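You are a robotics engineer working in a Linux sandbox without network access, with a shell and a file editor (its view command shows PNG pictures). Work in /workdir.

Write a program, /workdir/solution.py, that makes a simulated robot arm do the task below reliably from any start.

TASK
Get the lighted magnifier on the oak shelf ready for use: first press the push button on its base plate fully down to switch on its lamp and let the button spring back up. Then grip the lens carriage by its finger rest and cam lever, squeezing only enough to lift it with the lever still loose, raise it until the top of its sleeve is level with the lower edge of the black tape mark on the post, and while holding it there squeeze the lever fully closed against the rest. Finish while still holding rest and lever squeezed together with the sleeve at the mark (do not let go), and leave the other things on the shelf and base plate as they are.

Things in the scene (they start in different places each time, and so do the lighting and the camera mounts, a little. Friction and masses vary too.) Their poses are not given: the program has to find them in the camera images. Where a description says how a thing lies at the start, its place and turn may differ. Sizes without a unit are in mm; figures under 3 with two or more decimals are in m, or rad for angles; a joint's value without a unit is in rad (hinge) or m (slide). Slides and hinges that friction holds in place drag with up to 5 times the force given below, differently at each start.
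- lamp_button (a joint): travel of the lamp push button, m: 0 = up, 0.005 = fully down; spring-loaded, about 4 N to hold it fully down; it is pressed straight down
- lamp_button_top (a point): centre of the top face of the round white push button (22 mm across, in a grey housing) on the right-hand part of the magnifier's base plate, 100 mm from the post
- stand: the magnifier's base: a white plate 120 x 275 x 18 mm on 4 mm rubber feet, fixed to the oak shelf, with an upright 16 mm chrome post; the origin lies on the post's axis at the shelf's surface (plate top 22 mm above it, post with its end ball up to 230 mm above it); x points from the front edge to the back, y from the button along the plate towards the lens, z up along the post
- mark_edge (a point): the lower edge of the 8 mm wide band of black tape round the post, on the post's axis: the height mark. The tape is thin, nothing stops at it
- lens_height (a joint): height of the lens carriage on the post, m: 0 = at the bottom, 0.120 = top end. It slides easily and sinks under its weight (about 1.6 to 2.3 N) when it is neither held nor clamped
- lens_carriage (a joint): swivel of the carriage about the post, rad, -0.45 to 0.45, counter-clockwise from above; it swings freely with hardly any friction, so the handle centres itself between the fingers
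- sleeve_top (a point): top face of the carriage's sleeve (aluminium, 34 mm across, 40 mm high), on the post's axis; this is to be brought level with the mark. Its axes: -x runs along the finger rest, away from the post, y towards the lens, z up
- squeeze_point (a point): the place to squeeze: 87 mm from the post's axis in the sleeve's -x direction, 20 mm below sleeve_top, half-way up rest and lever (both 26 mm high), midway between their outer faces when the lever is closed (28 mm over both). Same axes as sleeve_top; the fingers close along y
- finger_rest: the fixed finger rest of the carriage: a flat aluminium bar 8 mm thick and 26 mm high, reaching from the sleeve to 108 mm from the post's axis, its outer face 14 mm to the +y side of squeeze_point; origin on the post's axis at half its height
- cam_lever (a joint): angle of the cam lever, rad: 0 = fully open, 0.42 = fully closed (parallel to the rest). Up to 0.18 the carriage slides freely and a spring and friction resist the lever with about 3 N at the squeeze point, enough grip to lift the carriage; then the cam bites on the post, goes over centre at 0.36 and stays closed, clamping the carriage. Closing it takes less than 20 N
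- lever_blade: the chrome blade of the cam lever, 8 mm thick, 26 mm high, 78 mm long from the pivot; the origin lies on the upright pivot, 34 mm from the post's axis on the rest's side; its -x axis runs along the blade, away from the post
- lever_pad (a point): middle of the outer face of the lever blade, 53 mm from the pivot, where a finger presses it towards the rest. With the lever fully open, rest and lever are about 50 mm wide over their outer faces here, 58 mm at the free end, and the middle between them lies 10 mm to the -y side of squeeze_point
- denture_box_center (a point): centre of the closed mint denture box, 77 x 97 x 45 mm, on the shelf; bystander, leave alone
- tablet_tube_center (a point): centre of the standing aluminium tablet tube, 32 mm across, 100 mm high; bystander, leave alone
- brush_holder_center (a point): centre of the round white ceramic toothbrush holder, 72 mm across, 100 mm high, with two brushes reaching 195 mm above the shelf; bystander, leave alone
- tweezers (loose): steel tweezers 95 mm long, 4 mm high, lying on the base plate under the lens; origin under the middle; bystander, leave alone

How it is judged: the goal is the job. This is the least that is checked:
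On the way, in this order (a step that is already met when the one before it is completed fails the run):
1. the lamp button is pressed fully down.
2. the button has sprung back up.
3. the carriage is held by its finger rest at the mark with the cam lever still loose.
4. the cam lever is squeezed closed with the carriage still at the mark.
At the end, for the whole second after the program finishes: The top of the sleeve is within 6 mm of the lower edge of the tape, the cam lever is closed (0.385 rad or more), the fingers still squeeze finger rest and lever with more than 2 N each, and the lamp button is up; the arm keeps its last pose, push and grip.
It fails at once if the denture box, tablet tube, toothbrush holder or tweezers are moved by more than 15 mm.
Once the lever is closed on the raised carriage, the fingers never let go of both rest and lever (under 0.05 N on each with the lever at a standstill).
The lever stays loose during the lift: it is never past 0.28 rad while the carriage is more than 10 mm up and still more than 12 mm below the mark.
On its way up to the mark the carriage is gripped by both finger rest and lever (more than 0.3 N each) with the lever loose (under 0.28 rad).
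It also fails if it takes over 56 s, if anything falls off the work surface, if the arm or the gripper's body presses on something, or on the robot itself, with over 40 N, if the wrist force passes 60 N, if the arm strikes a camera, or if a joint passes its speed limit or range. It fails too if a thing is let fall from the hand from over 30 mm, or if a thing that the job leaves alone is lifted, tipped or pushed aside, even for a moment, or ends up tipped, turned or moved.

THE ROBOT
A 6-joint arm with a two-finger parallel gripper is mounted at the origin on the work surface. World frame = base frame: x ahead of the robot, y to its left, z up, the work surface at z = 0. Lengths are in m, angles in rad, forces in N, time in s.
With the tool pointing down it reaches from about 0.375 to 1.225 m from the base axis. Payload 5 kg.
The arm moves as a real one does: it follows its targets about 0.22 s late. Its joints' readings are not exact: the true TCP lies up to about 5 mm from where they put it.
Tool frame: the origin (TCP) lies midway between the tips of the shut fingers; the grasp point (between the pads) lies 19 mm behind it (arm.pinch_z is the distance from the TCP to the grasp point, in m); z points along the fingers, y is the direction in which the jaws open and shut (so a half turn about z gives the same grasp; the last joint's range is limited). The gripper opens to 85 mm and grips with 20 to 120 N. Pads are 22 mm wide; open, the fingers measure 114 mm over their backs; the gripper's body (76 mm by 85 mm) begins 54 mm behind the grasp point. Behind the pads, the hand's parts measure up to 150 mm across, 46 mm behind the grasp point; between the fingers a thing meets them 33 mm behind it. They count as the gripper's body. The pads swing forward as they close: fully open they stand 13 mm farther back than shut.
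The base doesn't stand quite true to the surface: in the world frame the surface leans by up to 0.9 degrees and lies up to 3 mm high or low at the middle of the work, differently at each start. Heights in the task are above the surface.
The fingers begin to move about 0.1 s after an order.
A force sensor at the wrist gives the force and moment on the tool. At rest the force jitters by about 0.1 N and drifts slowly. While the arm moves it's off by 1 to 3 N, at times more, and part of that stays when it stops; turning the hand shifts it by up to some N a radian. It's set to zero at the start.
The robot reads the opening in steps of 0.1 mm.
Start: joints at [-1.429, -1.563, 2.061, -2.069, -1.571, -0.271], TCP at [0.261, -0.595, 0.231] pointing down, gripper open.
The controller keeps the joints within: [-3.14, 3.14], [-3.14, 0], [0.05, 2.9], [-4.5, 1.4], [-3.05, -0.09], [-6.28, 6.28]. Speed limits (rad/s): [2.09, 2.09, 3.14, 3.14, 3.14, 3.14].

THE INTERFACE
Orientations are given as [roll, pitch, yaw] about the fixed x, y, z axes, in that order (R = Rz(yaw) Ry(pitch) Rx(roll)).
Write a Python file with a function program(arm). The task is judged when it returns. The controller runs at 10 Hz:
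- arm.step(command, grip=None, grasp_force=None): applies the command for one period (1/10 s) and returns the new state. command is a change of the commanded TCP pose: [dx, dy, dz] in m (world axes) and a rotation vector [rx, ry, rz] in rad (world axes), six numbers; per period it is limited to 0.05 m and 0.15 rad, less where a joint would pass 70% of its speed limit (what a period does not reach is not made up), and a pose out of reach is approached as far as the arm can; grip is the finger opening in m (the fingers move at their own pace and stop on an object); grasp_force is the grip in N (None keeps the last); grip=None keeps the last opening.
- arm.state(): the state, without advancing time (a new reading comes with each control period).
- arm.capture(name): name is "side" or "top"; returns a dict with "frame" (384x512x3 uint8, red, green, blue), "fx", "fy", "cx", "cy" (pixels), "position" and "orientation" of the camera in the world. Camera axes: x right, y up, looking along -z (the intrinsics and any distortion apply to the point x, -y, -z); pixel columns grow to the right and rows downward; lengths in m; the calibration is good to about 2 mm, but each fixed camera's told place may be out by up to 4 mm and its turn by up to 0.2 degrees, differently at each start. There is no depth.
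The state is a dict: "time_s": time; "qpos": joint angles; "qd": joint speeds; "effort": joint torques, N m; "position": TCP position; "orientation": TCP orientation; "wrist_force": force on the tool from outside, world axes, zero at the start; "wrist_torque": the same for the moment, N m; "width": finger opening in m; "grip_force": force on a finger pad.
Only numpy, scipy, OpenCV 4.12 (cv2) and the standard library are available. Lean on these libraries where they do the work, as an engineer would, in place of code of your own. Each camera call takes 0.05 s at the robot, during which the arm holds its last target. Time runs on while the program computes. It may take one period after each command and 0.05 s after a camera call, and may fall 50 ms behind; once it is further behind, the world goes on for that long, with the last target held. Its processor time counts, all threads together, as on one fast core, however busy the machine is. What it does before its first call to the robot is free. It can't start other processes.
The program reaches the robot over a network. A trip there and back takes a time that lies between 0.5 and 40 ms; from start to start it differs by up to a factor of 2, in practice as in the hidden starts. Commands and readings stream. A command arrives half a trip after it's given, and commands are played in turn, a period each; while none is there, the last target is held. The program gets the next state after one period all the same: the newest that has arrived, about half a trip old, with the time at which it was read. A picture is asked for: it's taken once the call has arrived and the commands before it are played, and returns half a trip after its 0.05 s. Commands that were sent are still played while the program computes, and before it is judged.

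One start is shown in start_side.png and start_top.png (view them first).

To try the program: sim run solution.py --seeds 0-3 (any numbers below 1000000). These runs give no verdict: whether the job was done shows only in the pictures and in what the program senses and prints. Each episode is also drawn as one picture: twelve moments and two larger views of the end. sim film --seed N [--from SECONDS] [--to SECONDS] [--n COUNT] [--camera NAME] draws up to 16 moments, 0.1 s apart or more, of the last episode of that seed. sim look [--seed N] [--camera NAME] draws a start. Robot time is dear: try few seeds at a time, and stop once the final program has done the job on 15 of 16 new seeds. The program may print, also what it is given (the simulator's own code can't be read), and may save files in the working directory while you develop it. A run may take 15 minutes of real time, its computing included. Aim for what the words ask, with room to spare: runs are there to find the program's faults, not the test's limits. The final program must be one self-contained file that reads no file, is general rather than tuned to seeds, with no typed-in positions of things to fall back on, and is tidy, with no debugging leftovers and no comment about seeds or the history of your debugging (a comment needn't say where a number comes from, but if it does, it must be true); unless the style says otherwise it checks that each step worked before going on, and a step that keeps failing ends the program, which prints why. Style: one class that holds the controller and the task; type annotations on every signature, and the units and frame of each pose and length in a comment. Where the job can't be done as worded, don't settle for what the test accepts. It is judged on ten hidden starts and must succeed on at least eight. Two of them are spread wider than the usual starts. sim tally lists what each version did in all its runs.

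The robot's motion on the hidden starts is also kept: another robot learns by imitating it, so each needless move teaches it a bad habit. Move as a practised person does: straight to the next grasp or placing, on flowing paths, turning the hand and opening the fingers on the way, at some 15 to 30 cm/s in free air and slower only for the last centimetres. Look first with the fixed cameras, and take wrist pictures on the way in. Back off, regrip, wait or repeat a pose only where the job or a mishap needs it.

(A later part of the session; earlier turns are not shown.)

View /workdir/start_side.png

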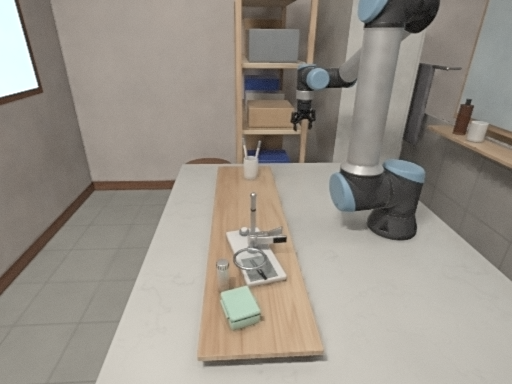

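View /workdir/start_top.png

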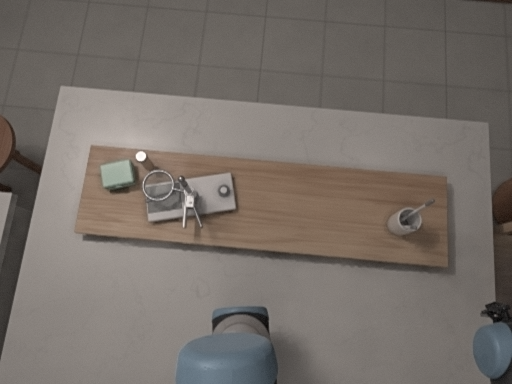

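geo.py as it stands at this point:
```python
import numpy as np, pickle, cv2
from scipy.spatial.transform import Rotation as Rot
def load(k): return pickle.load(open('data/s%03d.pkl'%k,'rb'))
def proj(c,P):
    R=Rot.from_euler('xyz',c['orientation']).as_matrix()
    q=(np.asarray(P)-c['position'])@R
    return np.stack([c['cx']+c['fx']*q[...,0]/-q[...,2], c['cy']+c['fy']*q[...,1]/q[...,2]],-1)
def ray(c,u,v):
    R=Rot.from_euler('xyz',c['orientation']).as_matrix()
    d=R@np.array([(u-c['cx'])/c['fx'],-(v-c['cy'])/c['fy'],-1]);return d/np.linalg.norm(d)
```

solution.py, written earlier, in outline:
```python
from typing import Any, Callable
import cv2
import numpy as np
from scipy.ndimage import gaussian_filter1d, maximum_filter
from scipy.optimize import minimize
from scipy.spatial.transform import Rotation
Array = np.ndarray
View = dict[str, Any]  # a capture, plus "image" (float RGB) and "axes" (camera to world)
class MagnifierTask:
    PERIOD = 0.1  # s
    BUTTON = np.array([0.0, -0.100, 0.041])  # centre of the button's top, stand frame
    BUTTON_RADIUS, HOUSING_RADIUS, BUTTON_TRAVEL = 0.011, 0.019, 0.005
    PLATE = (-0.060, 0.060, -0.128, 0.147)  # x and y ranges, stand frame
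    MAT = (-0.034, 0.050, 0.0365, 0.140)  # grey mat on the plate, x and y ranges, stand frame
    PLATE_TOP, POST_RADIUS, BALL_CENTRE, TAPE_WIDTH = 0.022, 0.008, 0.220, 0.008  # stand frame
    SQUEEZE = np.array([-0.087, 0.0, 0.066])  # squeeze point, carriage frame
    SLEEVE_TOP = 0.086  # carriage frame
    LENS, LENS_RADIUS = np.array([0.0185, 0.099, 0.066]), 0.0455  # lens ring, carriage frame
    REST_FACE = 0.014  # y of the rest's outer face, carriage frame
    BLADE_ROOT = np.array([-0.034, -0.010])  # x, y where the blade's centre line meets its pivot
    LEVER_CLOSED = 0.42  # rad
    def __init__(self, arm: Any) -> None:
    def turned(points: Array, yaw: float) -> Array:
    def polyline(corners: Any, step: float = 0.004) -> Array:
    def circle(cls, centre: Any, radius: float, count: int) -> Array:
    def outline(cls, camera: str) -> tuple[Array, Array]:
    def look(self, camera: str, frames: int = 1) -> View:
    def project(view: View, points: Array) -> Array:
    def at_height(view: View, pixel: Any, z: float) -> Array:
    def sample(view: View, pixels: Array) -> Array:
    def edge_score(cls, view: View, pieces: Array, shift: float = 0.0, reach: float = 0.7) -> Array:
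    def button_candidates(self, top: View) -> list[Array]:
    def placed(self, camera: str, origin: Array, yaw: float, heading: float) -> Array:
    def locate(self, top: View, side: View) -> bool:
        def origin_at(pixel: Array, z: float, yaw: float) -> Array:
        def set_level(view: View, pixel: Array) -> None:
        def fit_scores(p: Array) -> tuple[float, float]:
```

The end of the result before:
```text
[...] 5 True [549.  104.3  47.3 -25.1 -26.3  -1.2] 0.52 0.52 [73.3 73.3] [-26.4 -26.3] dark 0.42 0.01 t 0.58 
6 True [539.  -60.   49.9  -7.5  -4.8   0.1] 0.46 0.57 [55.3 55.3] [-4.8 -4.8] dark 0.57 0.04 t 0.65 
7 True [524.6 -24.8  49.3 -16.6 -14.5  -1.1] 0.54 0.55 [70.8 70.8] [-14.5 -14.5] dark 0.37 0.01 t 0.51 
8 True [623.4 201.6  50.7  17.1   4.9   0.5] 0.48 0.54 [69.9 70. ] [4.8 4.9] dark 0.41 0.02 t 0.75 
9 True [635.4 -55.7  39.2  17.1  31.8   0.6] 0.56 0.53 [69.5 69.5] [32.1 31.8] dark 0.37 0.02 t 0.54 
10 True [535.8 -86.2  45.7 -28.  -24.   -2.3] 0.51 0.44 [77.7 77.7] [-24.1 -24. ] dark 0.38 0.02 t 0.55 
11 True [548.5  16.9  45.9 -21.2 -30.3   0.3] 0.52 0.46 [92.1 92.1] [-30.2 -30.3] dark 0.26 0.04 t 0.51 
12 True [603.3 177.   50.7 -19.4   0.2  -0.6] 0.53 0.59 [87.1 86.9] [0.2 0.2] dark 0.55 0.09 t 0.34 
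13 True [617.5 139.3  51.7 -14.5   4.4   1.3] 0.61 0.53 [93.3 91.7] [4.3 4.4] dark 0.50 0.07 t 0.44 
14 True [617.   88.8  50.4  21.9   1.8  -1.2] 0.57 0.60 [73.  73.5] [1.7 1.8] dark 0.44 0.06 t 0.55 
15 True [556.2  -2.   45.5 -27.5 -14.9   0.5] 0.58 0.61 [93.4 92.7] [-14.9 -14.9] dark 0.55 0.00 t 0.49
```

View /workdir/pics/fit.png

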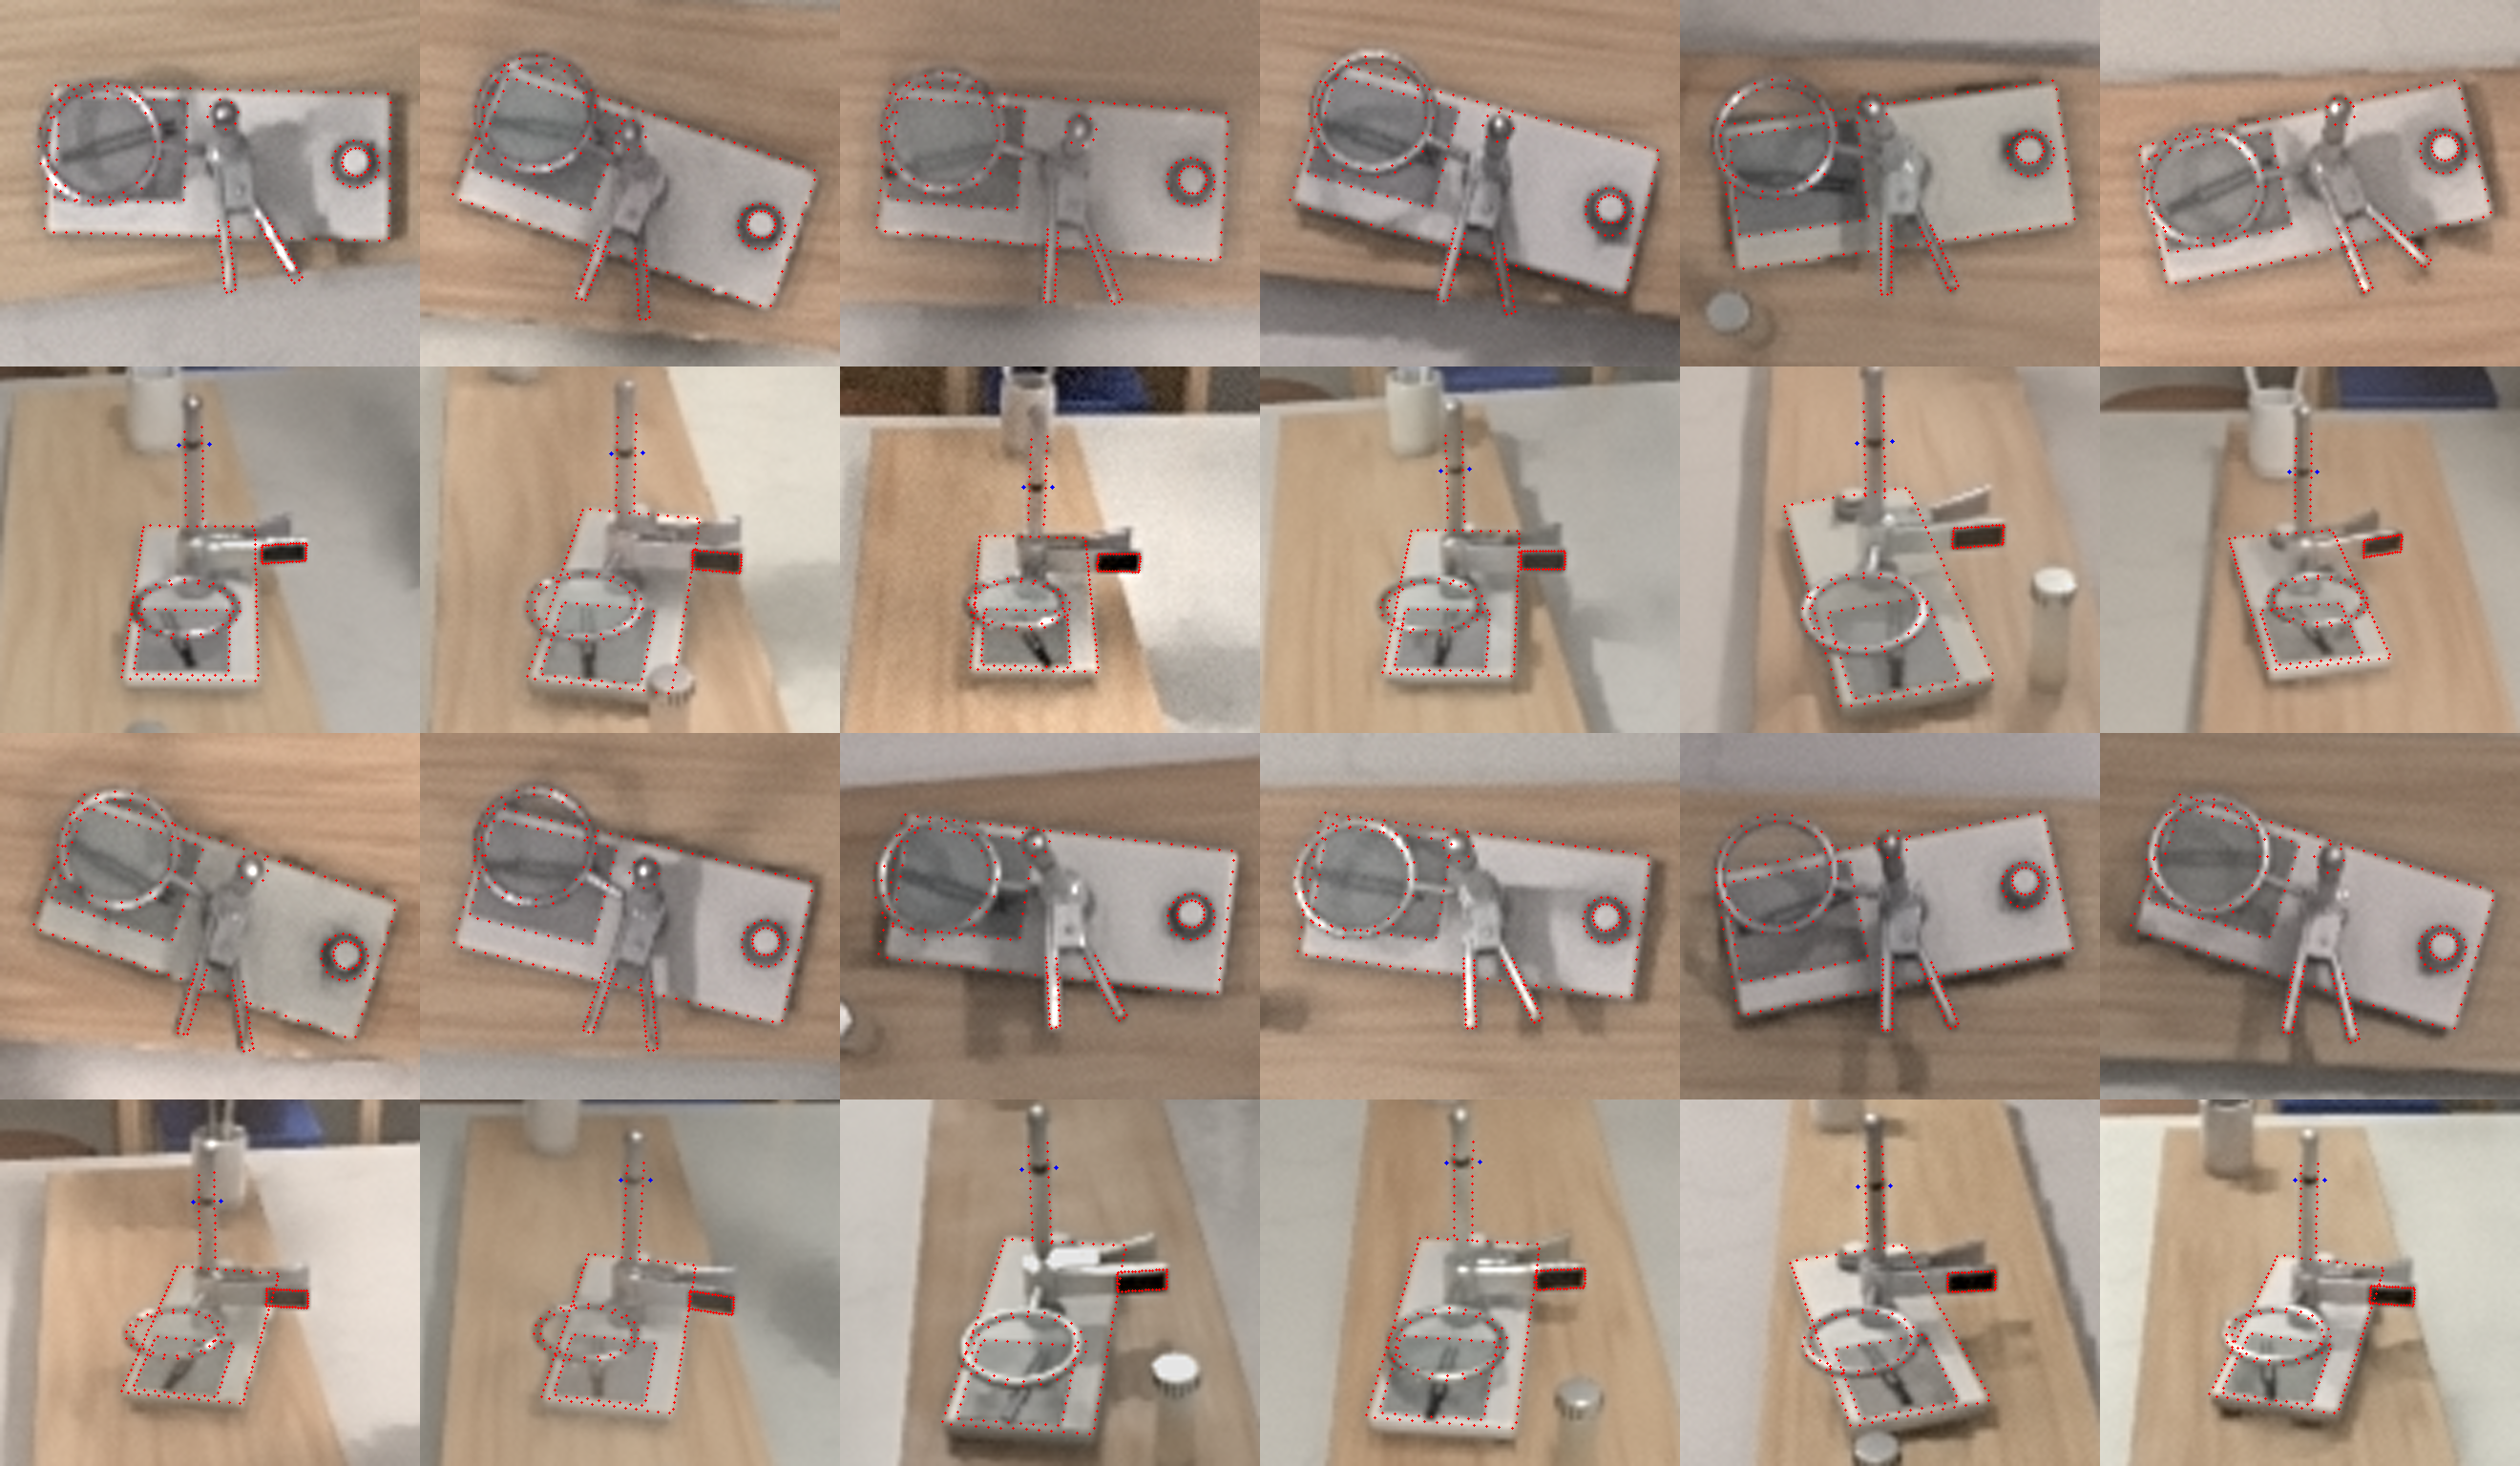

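```bash
cd /workdir; cp solution.py part1.py; cat > part2.py <<'E'

    def find_bystanders(self, top: View) -> list[Array]:
        """World x, y in m of the things on the shelf beyond the button: holes in the oak's colour."""
        image = cv2.blur(top["image"], (3, 3))
        warmth = (image[..., 0] - image[..., 2]) / (image.sum(axis=2) + 1)
        _, oak = cv2.threshold(np.clip(600 * warmth, 0, 255).astype(np.uint8), 0, 1, cv2.THRESH_OTSU)
        shelf = max(cv2.findContours(oak, cv2.RETR_EXTERNAL, cv2.CHAIN_APPROX_SIMPLE)[0], key=cv2.contourArea)
        holes = cv2.fillConvexPoly(np.zeros_like(oak), cv2.convexHull(shelf), 1) & (1 - oak)
        x0, x1, y0, _ = self.PLATE
        corners = [(x, y, self.PLATE_TOP) for x, y in ((x0 - 0.2, y0 - 0.01), (x1 + 0.2, y0 - 0.01), (x1 + 0.2, 0.6), (x0 - 0.2, 0.6))]
        cv2.fillConvexPoly(holes, self.project(top, self.turned(np.array(corners), self.yaw) + self.seen_origin).astype(np.int32), 0)
        holes = cv2.morphologyEx(holes, cv2.MORPH_OPEN, cv2.getStructuringElement(cv2.MORPH_ELLIPSE, (11, 11)))
        centres = cv2.connectedComponentsWithStats(holes)[3][1:]
        return [self.at_height(top, centre, self.origin[2] + 0.06)[:2] for centre in centres]

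    # ------------------------------------------------------------------ motion

    def step(self, pose: Array, grip: float | None = None, force: float | None = None) -> None:
        """Command a hand pose (world frame) and a finger opening in m for one period."""
        delta = pose - self.pose
        self.state = self.arm.step([*delta[:3], 0.0, 0.0, delta[3]], grip=grip, grasp_force=force)
        self.pose = np.array(pose, float)

    def hold(self, periods: int) -> None:
        """Keep the commanded pose."""
        for _ in range(periods):
            self.step(self.pose)

    @staticmethod
    def curve(controls: list[Array], end_yaw: float, start_yaw: float) -> Array:
        """Hand poses along the Bezier curve of control points (m, world frame); the turn ends early."""
        t = np.linspace(0.0, 1.0, 160)[:, None]
        points = [np.asarray(p[:3]) + 0 * t for p in controls]
        while len(points) > 1:
            points = [a + t * (b - a) for a, b in zip(points[:-1], points[1:])]
        along = np.r_[0.0, np.cumsum(np.linalg.norm(np.diff(points[0], axis=0), axis=1))]
        u = np.minimum(along / (0.85 * along[-1]), 1.0)
        return np.c_[points[0], start_yaw + (end_yaw - start_yaw) * u * u * (3 - 2 * u)]

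    def timed(self, path: Array, speed: float, end_speed: float = 0.0) -> Array:
        """One hand pose per period along a path (world frame), from rest, speeds in m/s."""
        lengths = np.linalg.norm(np.diff(path, axis=0) * [1, 1, 1, self.TURN_RADIUS], axis=1)
        along = np.r_[0.0, np.cumsum(lengths)]
        v = np.minimum(speed, np.sqrt(np.minimum(2 * self.SPEED_UP * along,
                                                 end_speed ** 2 + 2 * self.SLOW_DOWN * (along[-1] - along))))
        times = np.r_[0.0, np.cumsum(2 * lengths / (v[:-1] + v[1:]))]
        ticks = np.linspace(0.0, times[-1], int(np.ceil(times[-1] / self.PERIOD)) + 1)[1:]
        return np.stack([np.interp(ticks, times, column) for column in path.T], axis=1)

    def path_to_button(self, goal: Array, bystanders: list[Array]) -> Array:
        """The shortest of a family of curves down onto goal (m, world frame) that clears the scene."""
        lever_end = self.origin + self.turned(np.array([-0.085, -0.030, 0.0]), self.heading)
        # Upright cylinders: world x, y, radius, height above the shelf.
        obstacles = [(*xy, 0.065, 0.195) for xy in bystanders]
        obstacles += [(*self.origin[:2], 0.011, 0.230), (*lever_end[:2], 0.030, self.SLEEVE_TOP)]
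        start = self.pose[:3]
        best_cost, best = np.inf, None
        for rise in (0.0, 0.06, 0.12):
            for swing in (0.0, 0.06, 0.12, 0.18):
                for drop in (0.08, 0.12, 0.18, 0.24):
                    bend = start + 0.6 * (goal - start) * [1, 1, 0] + [-swing, swing, rise]
                    path = self.curve([start, bend, goal + [0, 0, drop], goal], self.heading, self.pose[3])
                    lengths = np.linalg.norm(np.diff(path[:, :3], axis=0), axis=1)
                    cost = lengths.sum()
                    for x, y, radius, height in obstacles:
                        # How far the shut hand reaches sideways, with a margin, at the obstacle's top.
                        hand = np.interp(self.origin[2] + height - path[1:, 2], [-0.04, -0.025, 0.04], [-0.1, 0.04, 0.085])
                        overlap = hand + radius - np.hypot(path[1:, 0] - x, path[1:, 1] - y)
                        cost += 500 * np.maximum(overlap, 0.0) @ lengths
                    if cost < best_cost:
                        best_cost, best = cost, path
        return best

    @staticmethod
    def pad_setback(width: float) -> float:
        """How far, m, the pads stand behind their shut position at an opening in m."""
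        link, offset = 0.057, 0.005
        return float(np.sqrt(link ** 2 - offset ** 2) - np.sqrt(link ** 2 - (width / 2 - offset) ** 2))

    def handle_pose(self, width: float, height: float) -> Array:
        """Hand pose (world frame) with the pads flat to the rest, width m apart, the carriage height m up."""
        point = self.SQUEEZE + [0.0, self.REST_FACE - width / 2, height - self.arm.pinch_z - self.pad_setback(width)]
        return np.r_[self.origin + self.turned(point, self.heading), self.heading]

    # ------------------------------------------------------------------ the job

    TURN_RADIUS, SPEED_UP, SLOW_DOWN = 0.12, 0.6, 0.4

    def run(self) -> None:
        self.state = self.arm.state()
        self.pose = np.r_[self.state["position"], self.state["orientation"][2]]
        top, side = self.look("top"), self.look("side", 2)
        self.locate(top, side)
        by = self.find_bystanders(top)
        button = self.origin + self.turned(self.BUTTON, self.yaw)
        print(self.dbg, self.lift, by, button)
        for p in self.timed(self.path_to_button(button + [0, 0, 0.012], by), 0.28, 0.015):
            self.step(p, 0.0, 20)
        self.step(self.pose - [0, 0, 0.0015, 0])
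        self.step(self.pose - [0, 0, 0.0015, 0])
        f0 = self.state["wrist_force"][2]
        for i in range(50):
            f = self.state["wrist_force"][2] - f0
            if f > 9: break
            self.step(self.pose - [0, 0, 0.001 if f < 1.5 else 0.0005, 0])
        self.hold(3)
        self.look("side")
        g = self.handle_pose(0.047, 0) + np.r_[self.turned(np.array([0, -0.003, 0]), self.heading), 0]
        above = g[:3] + [0, 0, 0.045]
        c1 = np.r_[self.pose[:2], above[2] + 0.01]
        c2 = self.origin + self.turned(np.array([-0.10, -0.09, 0]), self.heading); c2[2] = above[2] + 0.01
        P = self.timed(self.curve([self.pose, c1, c2, above + [0, 0, 0.02], above, g], self.heading, self.pose[3]), 0.2)
        for i, p in enumerate(P):
            self.step(p, 0.085 if i > 2 else 0)
        self.hold(2)
        for w in np.r_[0.07, np.arange(0.062, 0.0455, -0.002)]:
            self.step(self.handle_pose(0.047, 0), w)
        self.hold(4)
        self.look("side")
        for p in self.timed(np.linspace(self.pose, self.handle_pose(0.047, self.lift), 100), 0.1):
            self.step(p)
        self.hold(4)
        self.look("side")
        for w in np.arange(0.044, 0.027, -0.002):
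            self.step(self.handle_pose(w, self.lift), w, 40)
        self.step(self.pose, 0.02)
        self.hold(6)
        self.look("side")


def program(arm: Any) -> None:
    """Do the job with the given arm."""
    MagnifierTask(arm).run()
E
cat part1.py part2.py > solution.py
cat > wrap.txt <<'E'


_program = program
def program(arm):
    import pickle, os
    log=[]; shots=[]
    class W:
        pinch_z=arm.pinch_z
        cmd=np.array(arm.state()['position'])
        def state(s): return arm.state()
        def step(s,c,grip=None,grasp_force=None):
            st=arm.step(c,grip=grip,grasp_force=grasp_force); s.cmd=s.cmd+np.array(c[:3]); log.append((s.cmd,grip,st)); return st
        def capture(s,n):
            c=arm.capture(n); shots.append((n,len(log),c)); return c
    m=MagnifierTask(W())
    try: m.run()
    finally:
        for _ in range(10): m.arm.step([0]*6)
        m.arm.capture('side')
        k=len(os.listdir('logs')); print('log',k)
        pickle.dump((log,shots,{a:b for a,b in vars(m).items() if a not in('arm','outlines')}),open('logs/%03d.pkl'%k,'wb'))
E
cat > show.py <<'E'
import sys,pickle,numpy as np
np.set_printoptions(precision=1,suppress=True,linewidth=170,floatmode='fixed')
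log,shots,m=pickle.load(open('logs/%03d.pkl'%int(sys.argv[1]),'rb'))
a=int(sys.argv[2]) if len(sys.argv)>2 else 0; b=int(sys.argv[3]) if len(sys.argv)>3 else 999
for i,(c,g,s) in list(enumerate(log))[a:b]:
    print(i,'%.2f'%s['time_s'],c*1e3,s['position']*1e3,'F',s['wrist_force'],'g',None if g is None else round(g*1e3,1),'%.1f %.1f'%(s['width']*1e3,s['grip_force']),'*'*sum(x[1]==i+1 for x in shots))
E
mkdir -p logs; python3 - <<'E'
from geo import *; from solution import MagnifierTask as M
np.set_printoptions(precision=3,suppress=True,linewidth=170)
import time
class A:
    def __init__(s,d): s.d=d
    def capture(s,n): return s.d[n][0]
for k in range(16):
    m=M(A(load(k)));top=m.look('top');m.locate(top,m.look('side'));t=time.time();by=m.find_bystanders(top);b=m.origin+m.turned(m.BUTTON,m.yaw)
    m.pose=np.array([.261,-.595,.231,-1.158]);p=m.path_to_button(b+[0,0,.012],by);t=time.time()-t
    print(k,by,[round(np.linalg.norm(x-b[:2]),3) for x in by],len(m.timed(p,.28)),p[:,2].max().round(3),p[80],round(t,3))
E
```

```text
0 [array([ 0.555, -0.375])] [np.float64(0.136)] 27 0.231 [ 0.393 -0.269  0.195 -0.442] 0.052
1 [array([ 0.544, -0.42 ])] [np.float64(0.545)] 37 0.231 [ 0.533 -0.076  0.198  0.216] 0.07
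2 [array([ 0.644, -0.447])] [np.float64(0.336)] 30 0.231 [ 0.52  -0.243  0.195 -0.054] 0.055
3 [array([ 0.617, -0.384])] [np.float64(0.218)] 28 0.231 [ 0.495 -0.285  0.193 -0.206] 0.087
4 [array([ 0.536, -0.368])] [np.float64(0.3)] 29 0.231 [ 0.445 -0.212  0.195 -0.112] 0.074
5 [array([ 0.637, -0.426])] [np.float64(0.447)] 32 0.231 [ 0.454 -0.156  0.195 -0.343] 0.046
6 [array([ 0.516, -0.499])] [np.float64(0.34)] 27 0.231 [ 0.458 -0.278  0.197 -0.167] 0.053
7 [array([ 0.544, -0.446])] [np.float64(0.324)] 27 0.231 [ 0.442 -0.252  0.196 -0.247] 0.046
8 [] [] 36 0.231 [ 0.537 -0.087  0.197 -0.049] 0.042
9 [array([ 0.666, -0.415])] [np.float64(0.261)] 30 0.231 [ 0.545 -0.274  0.192  0.174] 0.061
10 [array([ 0.489, -0.447])] [np.float64(0.266)] 26 0.231 [ 0.421 -0.272  0.195 -0.333] 0.045
11 [array([ 0.61 , -0.469])] [np.float64(0.397)] 29 0.231 [ 0.454 -0.22   0.195 -0.386] 0.054
12 [array([ 0.641, -0.408])] [np.float64(0.489)] 35 0.231 [ 0.497 -0.104  0.197 -0.094] 0.055
13 [array([ 0.633, -0.397])] [np.float64(0.439)] 34 0.231 [ 0.508 -0.132  0.197 -0.057] 0.041
14 [array([ 0.664, -0.41 ])] [np.float64(0.402)] 33 0.231 [ 0.537 -0.168  0.197 -0.084] 0.045
15 [array([ 0.643, -0.441])] [np.float64(0.361)] 28 0.231 [ 0.456 -0.234  0.194 -0.264] 0.053
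```

```bash
cd /workdir; python3 - <<'E'
from geo import *
T=[]
for k in (8,10,6,3,14,1):
    im=cv2.blur(load(k)['top'][0]['frame'].astype(np.float32),(3,3))
    w=np.clip(600*(im[...,0]-im[...,2])/(im.sum(2)+1),0,255).astype(np.uint8)
    t,o=cv2.threshold(w,0,255,cv2.THRESH_OTSU);print(t)
    T.append(np.hstack([w*2,o])[100:290])
cv2.imwrite('pics/m.png',np.vstack(T))
E
cat solution.py wrap.txt > dev.py; sim run dev.py --seeds 2; python3 show.py 0
```

View /workdir/pics/m.png

```text
43.0
47.0
40.0
46.0
38.0
42.0
seed 2: ran (13.4 s, 0.08 s of it while the program computed)
  peaks (forces smoothed over 0.04 s; joint_speed as a share of its limit): {'wrist_N': 32.75, 'joint_speed': 0.22}
  printed:
    (array([ 0.60690856, -0.07167431,  0.0431903 , -0.2469585 , -0.09246978,
           -0.03004022]), (0.5818763375282288, 0.5521557331085205)) 0.07897673192955956 [array([ 0.61665416, -0.3841023 ])] [ 0.58252502 -0.16864358  0.08419013]
    log 0
seed 2 drawn, picture: /workdir/pics/film_17_2.png
1 run
0 0.34 [ 263.3 -592.1  231.3] [ 260.8 -595.4  231.3] F [-0.3 -0.3 -0.1] g 0.0 85.4 0.0 
1 0.44 [ 267.9 -586.0  231.3] [ 261.7 -594.2  231.3] F [-0.1 -0.8 -0.4] g 0.0 73.3 0.0 
2 0.54 [ 276.8 -574.2  231.2] [ 264.2 -590.9  231.3] F [-0.0 -1.0  0.3] g 0.0 59.1 0.0 
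3 0.64 [ 289.1 -557.8  230.9] [ 269.5 -584.0  231.3] F [-1.0 -0.0  0.0] g 0.0 44.0 0.0 
4 0.74 [ 304.7 -537.1  230.4] [ 278.0 -572.9  231.2] F [-0.7 -1.1 -0.3] g 0.0 28.2 0.0 
5 0.84 [ 321.0 -515.5  229.5] [ 290.0 -557.3  230.9] F [ 0.1 -0.5  0.1] g 0.0 12.2 0.0 
6 0.94 [ 337.1 -494.2  228.3] [ 304.5 -538.5  230.3] F [-1.1 -0.4  0.8] g 0.0 0.3 0.0 
7 1.04 [ 353.0 -473.1  226.7] [ 320.0 -518.1  229.5] F [-0.6 -0.4  1.0] g 0.0 0.0 0.0 
8 1.14 [ 368.7 -452.2  224.9] [ 335.9 -497.2  228.3] F [-0.5 -1.0  1.4] g 0.0 0.0 0.0 
9 1.24 [ 384.3 -431.5  222.8] [ 351.7 -476.2  226.8] F [0.1 0.2 0.1] g 0.0 0.0 0.0 
10 1.34 [ 399.9 -410.9  220.2] [ 367.4 -455.4  225.0] F [ 0.3 -0.9 -1.8] g 0.0 0.0 0.0 
11 1.44 [ 415.3 -390.4  217.3] [ 383.1 -434.7  222.9] F [-0.0  0.6 -1.5] g 0.0 0.0 0.0 
12 1.54 [ 430.8 -369.9  213.9] [ 398.6 -414.0  220.4] F [-0.1  1.3 -1.8] g 0.0 0.0 0.0 
13 1.64 [ 446.3 -349.4  210.0] [ 414.1 -393.5  217.4] F [ 1.0  0.0 -0.5] g 0.0 0.0 0.0 
14 1.74 [ 461.8 -328.8  205.5] [ 429.6 -373.0  214.1] F [-0.4 -0.7 -0.3] g 0.0 0.0 0.0 
15 1.84 [ 477.4 -308.1  200.3] [ 445.0 -352.5  210.2] F [ 1.7  0.5 -0.5] g 0.0 0.0 0.0 
16 1.94 [ 493.1 -287.3  194.2] [ 460.6 -331.9  205.7] F [-2.0  0.6 -0.3] g 0.0 0.0 0.0 
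17 2.04 [ 508.8 -266.4  187.0] [ 476.2 -311.3  200.5] F [-0.0 -0.1  0.5] g 0.0 0.0 0.0 
18 2.14 [ 524.5 -245.7  178.6] [ 491.8 -290.6  194.4] F [-0.3  0.5  0.5] g 0.0 0.0 0.0 
19 2.24 [ 539.9 -225.2  168.4] [ 507.5 -269.8  187.3] F [-1.0  1.1  0.6] g 0.0 0.0 0.0 
20 2.34 [ 554.3 -206.1  156.3] [ 523.1 -249.2  178.8] F [0.2 0.9 0.2] g 0.0 0.0 0.0 
21 2.44 [ 565.9 -190.8  143.3] [ 538.2 -229.2  168.7] F [-1.1  0.8  0.0] g 0.0 0.0 0.0 
22 2.54 [ 574.2 -179.7  130.1] [ 551.9 -210.9  157.2] F [0.4 1.1 0.8] g 0.0 0.0 0.0 
23 2.64 [ 579.3 -172.9  117.5] [ 563.2 -195.6  144.7] F [ 0.2  0.8 -0.6] g 0.0 0.0 0.0 
24 2.74 [ 581.7 -169.7  106.9] [ 571.6 -184.1  132.0] F [ 1.0  2.3 -1.2] g 0.0 0.0 0.0 
25 2.84 [ 582.4 -168.8   99.7] [ 577.1 -176.5  119.9] F [ 0.2  1.2 -1.4] g 0.0 0.0 0.0 
26 2.94 [ 582.5 -168.6   96.2] [ 580.1 -172.1  109.8] F [ 0.0  1.3 -0.8] g 0.0 0.0 0.0 
27 3.04 [ 582.5 -168.6   94.7] [ 581.5 -170.0  102.6] F [ 0.4  0.3 -0.1] g None 0.0 0.0 
28 3.14 [ 582.5 -168.6   93.2] [ 582.1 -169.1   98.2] F [ 0.1  0.4 -0.1] g None 0.0 0.0 
29 3.24 [ 582.5 -168.6   92.2] [ 582.3 -168.8   95.6] F [ 0.2  0.2 -0.2] g None 0.0 0.0 
30 3.34 [ 582.5 -168.6   91.2] [ 582.4 -168.7   93.8] F [0.7 0.4 0.5] g None 0.0 0.0 
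31 3.44 [ 582.5 -168.6   90.2] [ 582.5 -168.7   92.5] F [0.2 0.7 0.3] g None 0.0 0.0 
32 3.54 [ 582.5 -168.6   89.2] [ 582.5 -168.7   91.4] F [0.6 0.5 0.3] g None 0.0 0.0 
33 3.64 [ 582.5 -168.6   88.2] [ 582.5 -168.6   90.3] F [0.1 0.3 0.7] g None 0.0 0.0 
34 3.74 [ 582.5 -168.6   87.2] [ 582.5 -168.7   89.4] F [-0.4  0.8  1.4] g None 0.0 0.6 
35 3.84 [ 582.5 -168.6   86.7] [ 582.5 -168.6   88.4] F [-1.0  1.5  2.4] g None 0.0 0.9 
36 3.94 [ 582.5 -168.6   86.2] [ 582.5 -168.6   87.5] F [-0.5  1.8  2.7] g None 0.0 1.1 
37 4.04 [ 582.5 -168.6   85.7] [ 582.6 -168.6   86.9] F [-0.7  1.4  2.7] g None 0.0 1.3 
38 4.14 [ 582.5 -168.6   85.2] [ 582.6 -168.6   86.4] F [-1.3  1.6  3.3] g None 0.0 1.4 
39 4.24 [ 582.5 -168.6   84.7] [ 582.6 -168.6   85.9] F [-1.4  1.8  3.5] g None 0.0 1.6 
40 4.34 [ 582.5 -168.6   84.2] [ 582.6 -168.6   85.4] F [-0.9  2.0  3.8] g None 0.0 1.7 
41 4.44 [ 582.5 -168.6   83.7] [ 582.6 -168.6   84.9] F [-1.1  2.3  4.1] g None 0.0 1.9 
42 4.54 [ 582.5 -168.6   83.2] [ 582.6 -168.7   84.5] F [-4.8  4.1 12.3] g None 0.0 5.9 
43 4.64 [ 582.5 -168.6   83.2] [ 582.7 -168.7   84.2] F [-9.3  6.8 21.8] g None 0.0 10.5 
44 4.74 [ 582.5 -168.6   83.2] [ 582.8 -168.7   84.1] F [-12.1   8.1  26.6] g None 0.0 13.0 
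45 4.84 [ 582.5 -168.6   83.2] [ 582.8 -168.8   84.1] F [-13.1   8.8  28.4] g None 0.0 13.9 *
46 4.99 [ 582.4 -168.6   86.1] [ 582.8 -168.8   84.1] F [-13.1   8.6  27.8] g 0.0 0.0 13.7 
47 5.09 [ 581.2 -168.3   94.4] [ 582.6 -168.6   84.8] F [-1.5  2.1  3.0] g 0.0 0.0 1.9 
48 5.19 [ 576.0 -166.7  107.4] [ 582.2 -168.6   88.4] F [2.1 0.2 0.4] g 0.0 -0.0 0.8 
49 5.29 [ 564.5 -161.4  121.2] [ 579.7 -167.8   96.1] F [ 0.3  1.2 -1.4] g 85.0 0.0 0.0 
50 5.39 [ 550.7 -152.2  131.2] [ 573.7 -165.5  107.3] F [ 0.0  1.6 -0.6] g 85.0 13.3 0.0 
51 5.49 [ 537.8 -139.2  137.5] [ 563.9 -160.1  119.0] F [-0.6  0.6  0.2] g 85.0 28.3 0.0 
52 5.59 [ 527.5 -123.1  140.4] [ 552.2 -151.1  128.6] F [-1.1  1.6  0.9] g 85.0 43.2 0.0 
53 5.69 [ 520.8 -105.0  139.4] [ 540.6 -138.7  135.1] F [0.4 0.6 0.0] g 85.0 58.1 0.0 
54 5.79 [518.4 -87.7 131.7] [ 531.0 -123.4  138.1] F [-0.2  1.2  0.1] g 85.0 72.2 0.0 
55 5.89 [518.8 -78.7 117.6] [ 524.6 -106.9  136.4] F [ 0.2 -0.1  1.3] g 85.0 84.5 0.0 
56 5.99 [519.1 -76.5 104.6] [521.3 -92.8 129.0] F [-0.4  1.8  0.1] g 85.0 85.0 0.0 
57 6.09 [519.2 -76.1  95.2] [520.0 -83.7 118.0] F [-1.1  1.1  0.2] g 85.0 85.0 0.0 
58 6.19 [519.2 -76.1  89.6] [519.5 -79.2 107.0] F [-0.4  1.0 -0.3] g 85.0 85.0 0.0 
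59 6.29 [519.2 -76.1  87.6] [519.3 -77.3  98.1] F [ 0.3  0.5 -0.6] g 85.0 85.0 0.0 
60 6.39 [519.2 -76.1  87.6] [519.2 -76.5  92.4] F [-0.2  1.0 -1.2] g None 85.0 0.0 
61 6.49 [519.2 -76.1  87.6] [519.1 -76.2  89.5] F [-0.3  0.6 -0.1] g None 85.0 0.0 
62 6.59 [519.5 -73.1  87.6] [519.1 -76.1  88.3] F [-0.3  0.4 -0.2] g 70.0 85.0 0.0 
63 6.69 [519.5 -73.1  87.6] [519.3 -75.1  87.9] F [-0.1  0.7 -0.5] g 62.0 72.8 0.0 
64 6.79 [519.5 -73.1  87.6] [519.4 -74.0  87.7] F [ 0.3  0.4 -0.0] g 60.0 62.1 0.3 
65 6.89 [519.5 -73.1  87.6] [519.4 -73.5  87.7] F [ 0.1 -0.1  0.6] g 58.0 60.0 0.4 
66 6.99 [519.5 -73.1  87.6] [519.5 -73.3  87.7] F [-0.3 -0.2  0.6] g 56.0 58.0 0.4 
67 7.09 [519.5 -73.1  87.6] [519.5 -73.2  87.7] F [-0.4 -0.2  0.3] g 54.0 56.0 0.4 
68 7.19 [519.5 -73.1  87.6] [519.5 -73.2  87.7] F [-0.2 -0.2  0.5] g 52.0 54.0 0.4 
69 7.29 [519.5 -73.1  87.6] [519.4 -73.1  87.6] F [-1.8  1.1  1.7] g 50.0 52.1 3.4 
70 7.39 [519.5 -73.1  87.6] [519.3 -73.0  87.6] F [-3.4  1.7  2.6] g 48.0 50.1 3.5 
71 7.49 [519.5 -73.1  87.6] [519.3 -73.0  87.5] F [-4.3  2.0  3.4] g 46.0 48.1 3.7 
72 7.59 [519.5 -73.1  87.6] [519.3 -73.0  87.5] F [-4.5  2.0  3.7] g None 46.2 3.7 
73 7.69 [519.5 -73.1  87.6] [519.3 -73.0  87.5] F [-4.6  1.9  3.8] g None 46.2 3.7 
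74 7.79 [519.5 -73.1  87.6] [519.3 -73.0  87.5] F [-4.5  2.0  3.7] g None 46.2 3.7 
75 7.89 [519.5 -73.1  87.6] [519.3 -73.0  87.5] F [-4.4  1.8  3.4] g None 46.2 3.7 *
76 8.04 [519.5 -73.1  90.6] [519.3 -73.0  87.6] F [-4.1  2.1  3.4] g None 46.2 3.7 
77 8.14 [519.5 -73.1  99.2] [519.2 -73.0  88.6] F [-2.1  2.1  0.3] g None 46.0 3.3 
78 8.24 [519.5 -73.1 109.2] [519.2 -72.9  92.5] F [-0.3  1.8 -3.3] g None 46.0 3.0 
79 8.34 [519.5 -73.1 119.2] [519.2 -73.0  99.5] F [-0.8  1.3 -2.6] g None 46.0 2.9 
80 8.44 [519.5 -73.1 129.2] [519.2 -73.0 108.3] F [-0.4 -0.2 -3.2] g None 46.0 2.7 
81 8.54 [519.5 -73.1 139.2] [519.3 -73.0 117.8] F [-1.0  0.6 -3.3] g None 46.0 2.6 
82 8.64 [519.5 -73.1 149.2] [519.3 -73.1 127.6] F [-1.0 -1.0 -3.0] g None 46.0 2.5 
83 8.74 [519.5 -73.1 158.6] [519.3 -73.1 137.6] F [-0.9 -0.2 -3.7] g None 46.0 2.3 
84 8.84 [519.5 -73.1 164.6] [519.3 -73.1 147.3] F [-2.5 -0.6 -1.7] g None 46.0 1.9 
85 8.94 [519.5 -73.1 166.6] [519.4 -73.1 155.8] F [-0.9  0.2 -2.6] g None 46.0 1.5 
86 9.04 [519.5 -73.1 166.6] [519.5 -73.2 161.7] F [ 0.1 -0.2 -1.4] g None 46.0 1.0 
87 9.14 [519.5 -73.1 166.6] [519.5 -73.1 164.6] F [ 0.6 -0.7 -2.0] g None 46.0 1.1 
88 9.24 [519.5 -73.1 166.6] [519.4 -73.1 165.8] F [ 0.7 -0.1 -2.8] g None 46.0 1.3 
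89 9.34 [519.5 -73.1 166.6] [519.5 -73.1 166.3] F [ 1.2 -0.2 -2.4] g None 46.0 1.3 *
90 9.49 [519.6 -71.6 167.1] [519.4 -73.1 166.5] F [ 1.1 -0.4 -2.5] g 44.0 46.0 1.3 
91 9.59 [519.7 -70.6 167.4] [519.4 -72.6 166.6] F [-0.1 -1.1 -2.3] g 42.0 44.0 2.8 
92 9.69 [519.8 -69.6 167.7] [519.4 -71.7 166.9] F [-0.7 -1.1 -2.2] g 40.0 42.0 2.8 
93 9.79 [519.9 -68.6 167.9] [519.4 -70.7 167.1] F [-1.6 -1.4 -2.2] g 38.0 40.0 4.6 
94 9.89 [520.0 -67.6 168.2] [519.4 -69.7 167.3] F [-2.5 -1.4 -2.6] g 36.0 38.2 5.7 
95 9.99 [520.1 -66.6 168.4] [519.5 -68.7 167.5] F [-3.3 -1.3 -2.3] g 34.0 36.2 6.1 
96 10.09 [520.2 -65.6 168.6] [519.5 -67.6 167.7] F [-3.1 -1.2 -2.5] g 32.0 34.0 5.4 
97 10.19 [520.2 -64.6 168.8] [519.7 -66.6 168.0] F [-3.1 -1.2 -1.8] g 30.0 32.1 3.6 
98 10.29 [520.3 -63.6 169.0] [520.0 -65.7 168.4] F [-2.3 -1.1 -1.0] g 28.0 30.1 1.8 
99 10.39 [520.3 -63.6 169.0] [520.0 -64.9 168.6] F [-1.6 -5.8 -4.3] g 20.0 28.2 12.9 
100 10.49 [520.3 -63.6 169.0] [520.0 -64.6 168.7] F [ -2.9 -12.6  -5.5] g None 27.0 41.7 
101 10.59 [520.3 -63.6 169.0] [520.0 -64.5 168.8] F [ -2.9 -14.0  -5.5] g None 27.0 42.2 
102 10.69 [520.3 -63.6 169.0] [520.0 -64.4 168.8] F [ -2.6 -14.2  -5.5] g None 27.0 42.5 
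103 10.79 [520.3 -63.6 169.0] [520.0 -64.4 168.8] F [ -2.8 -14.4  -5.8] g None 27.0 42.6 
104 10.89 [520.3 -63.6 169.0] [520.0 -64.4 168.8] F [ -2.7 -14.5  -5.7] g None 27.0 42.6 
105 10.99 [520.3 -63.6 169.0] [520.0 -64.4 168.8] F [ -2.5 -14.6  -5.9] g None 27.0 42.6 *
106 11.14 [520.3 -63.6 169.0] [520.0 -64.4 168.8] F [ -2.7 -14.6  -6.0] g None 27.0 42.6 
107 11.24 [520.3 -63.6 169.0] [520.0 -64.4 168.8] F [ -2.8 -14.6  -5.7] g None 27.0 42.6 
108 11.34 [520.3 -63.6 169.0] [520.0 -64.4 168.8] F [ -2.8 -14.5  -6.0] g None 27.0 42.6 
109 11.44 [520.3 -63.6 169.0] [520.0 -64.4 168.8] F [ -2.8 -14.8  -6.0] g None 27.0 42.7 
110 11.54 [520.3 -63.6 169.0] [520.0 -64.4 168.8] F [ -2.8 -14.5  -5.8] g None 27.0 42.7 
111 11.64 [520.3 -63.6 169.0] [520.0 -64.4 168.8] F [ -2.8 -14.3  -5.9] g None 27.0 42.7 
112 11.74 [520.3 -63.6 169.0] [520.0 -64.4 168.8] F [ -3.0 -14.6  -5.8] g None 27.0 42.7 
113 11.84 [520.3 -63.6 169.0] [520.0 -64.4 168.8] F [ -2.8 -14.4  -6.0] g None 27.0 42.7 
114 11.94 [520.3 -63.6 169.0] [520.0 -64.4 168.8] F [ -2.8 -14.7  -5.8] g None 27.0 42.7 
115 12.04 [520.3 -63.6 169.0] [520.0 -64.4 168.8] F [ -2.9 -14.8  -5.9] g None 27.0 42.7 *
```

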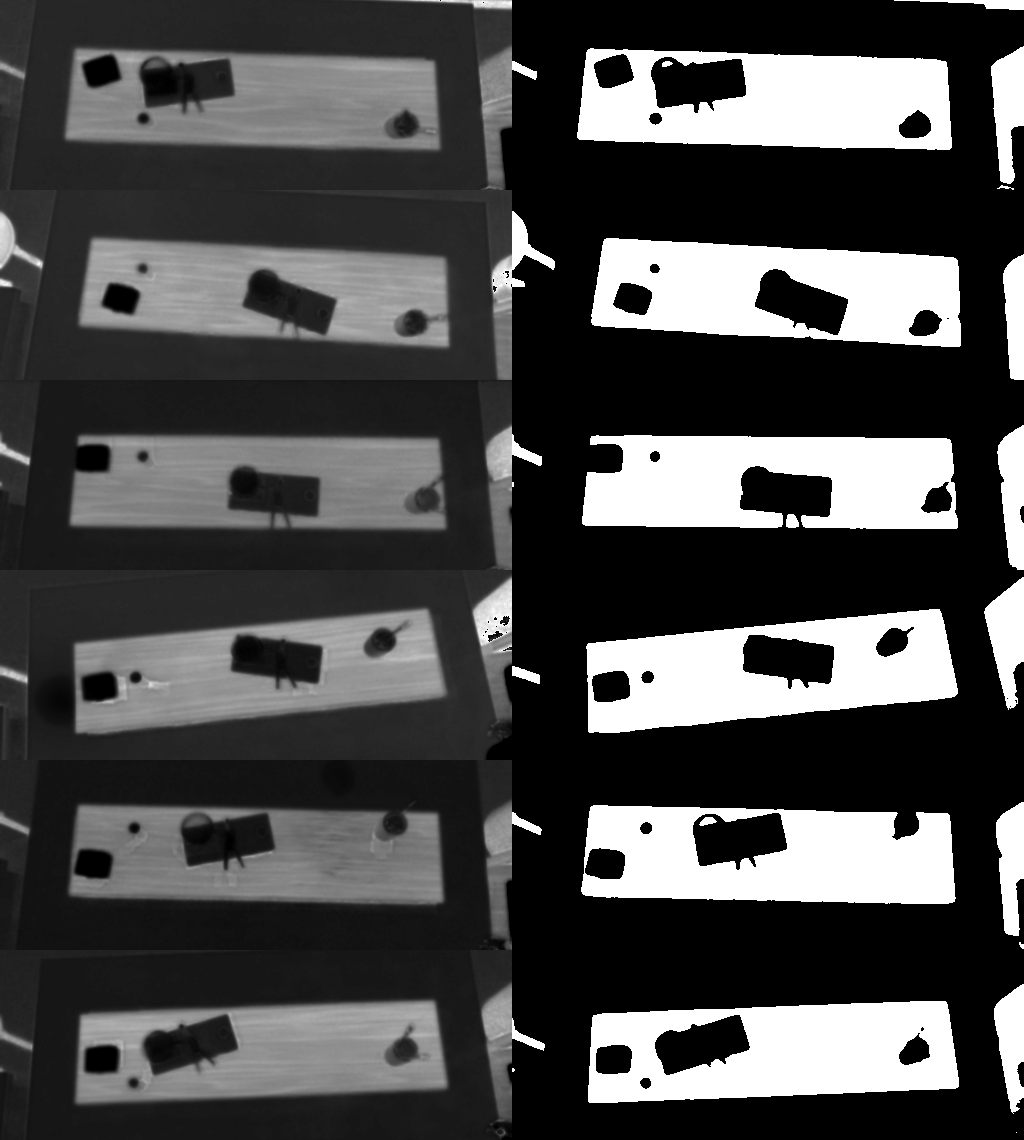

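View /workdir/pics/film_17_2.png

```bash
cd /workdir; cat > shots.py <<'E'
import sys; from geo import *
rows=[]
for k in sys.argv[1:]:
    log,shots,m=pickle.load(open('logs/%03d.pkl'%int(k),'rb'));T=[]
    for n,i,c in [s for s in shots if s[0]=='side'][1:]:
        u,v=proj(c,m['seen_origin']+[-.03,0,.15]).astype(int)
        T.append(cv2.resize(c['frame'][v-40:v+45,u-35:u+35],None,fx=6,fy=6,interpolation=cv2.INTER_CUBIC))
    rows.append(np.hstack(T))
cv2.imwrite('pics/sh.png',np.vstack(rows)[...,::-1])
E
python3 shots.py 0; sim film --seed 2 --camera foo
```

View /workdir/pics/sh.png

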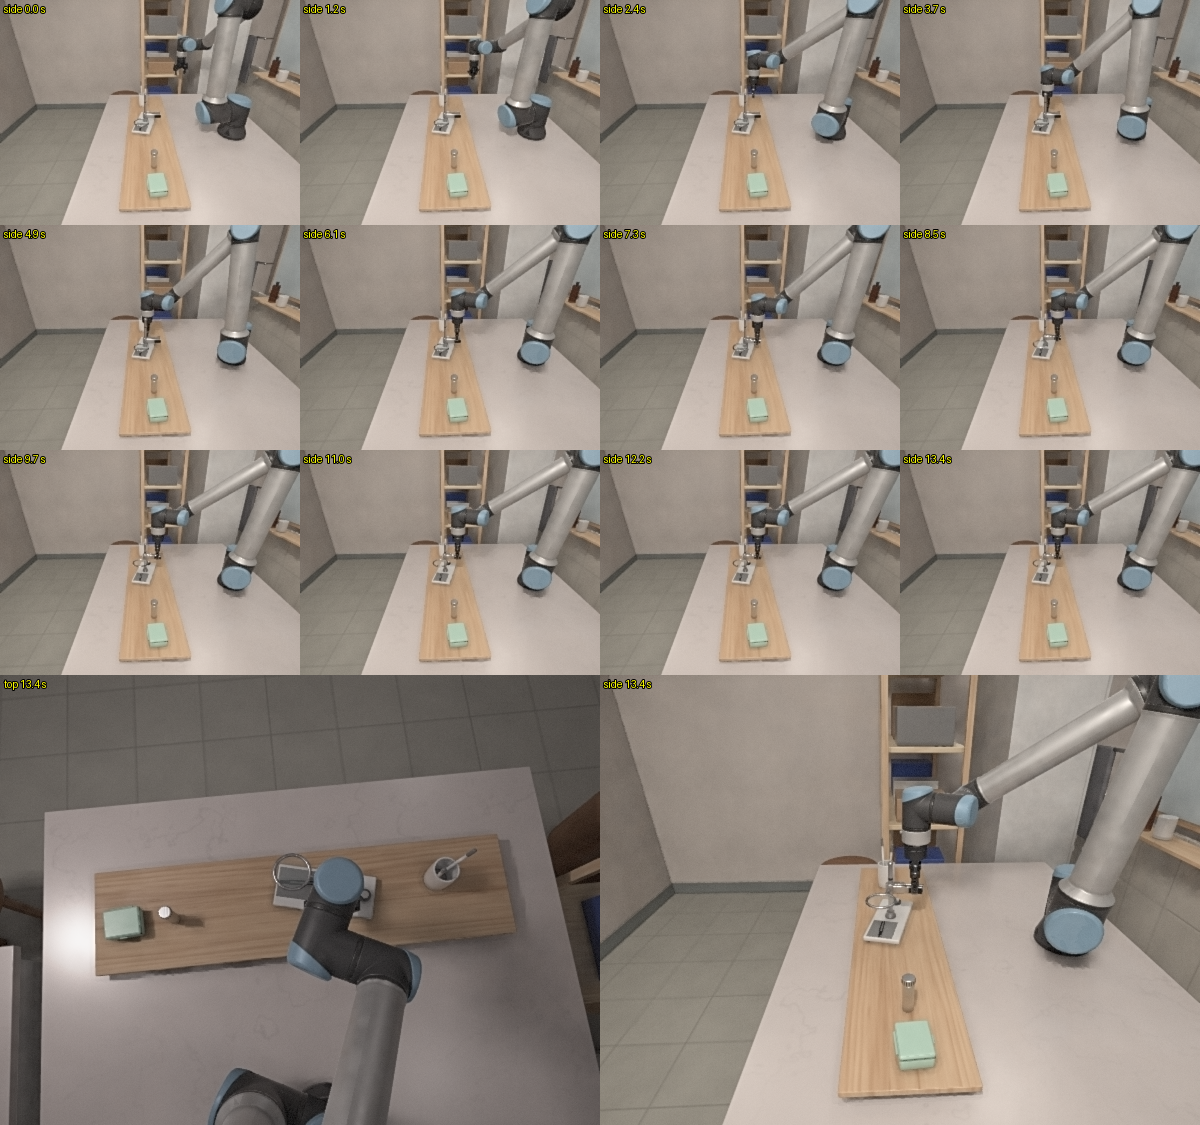

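```text
refused: cameras: side, top
```

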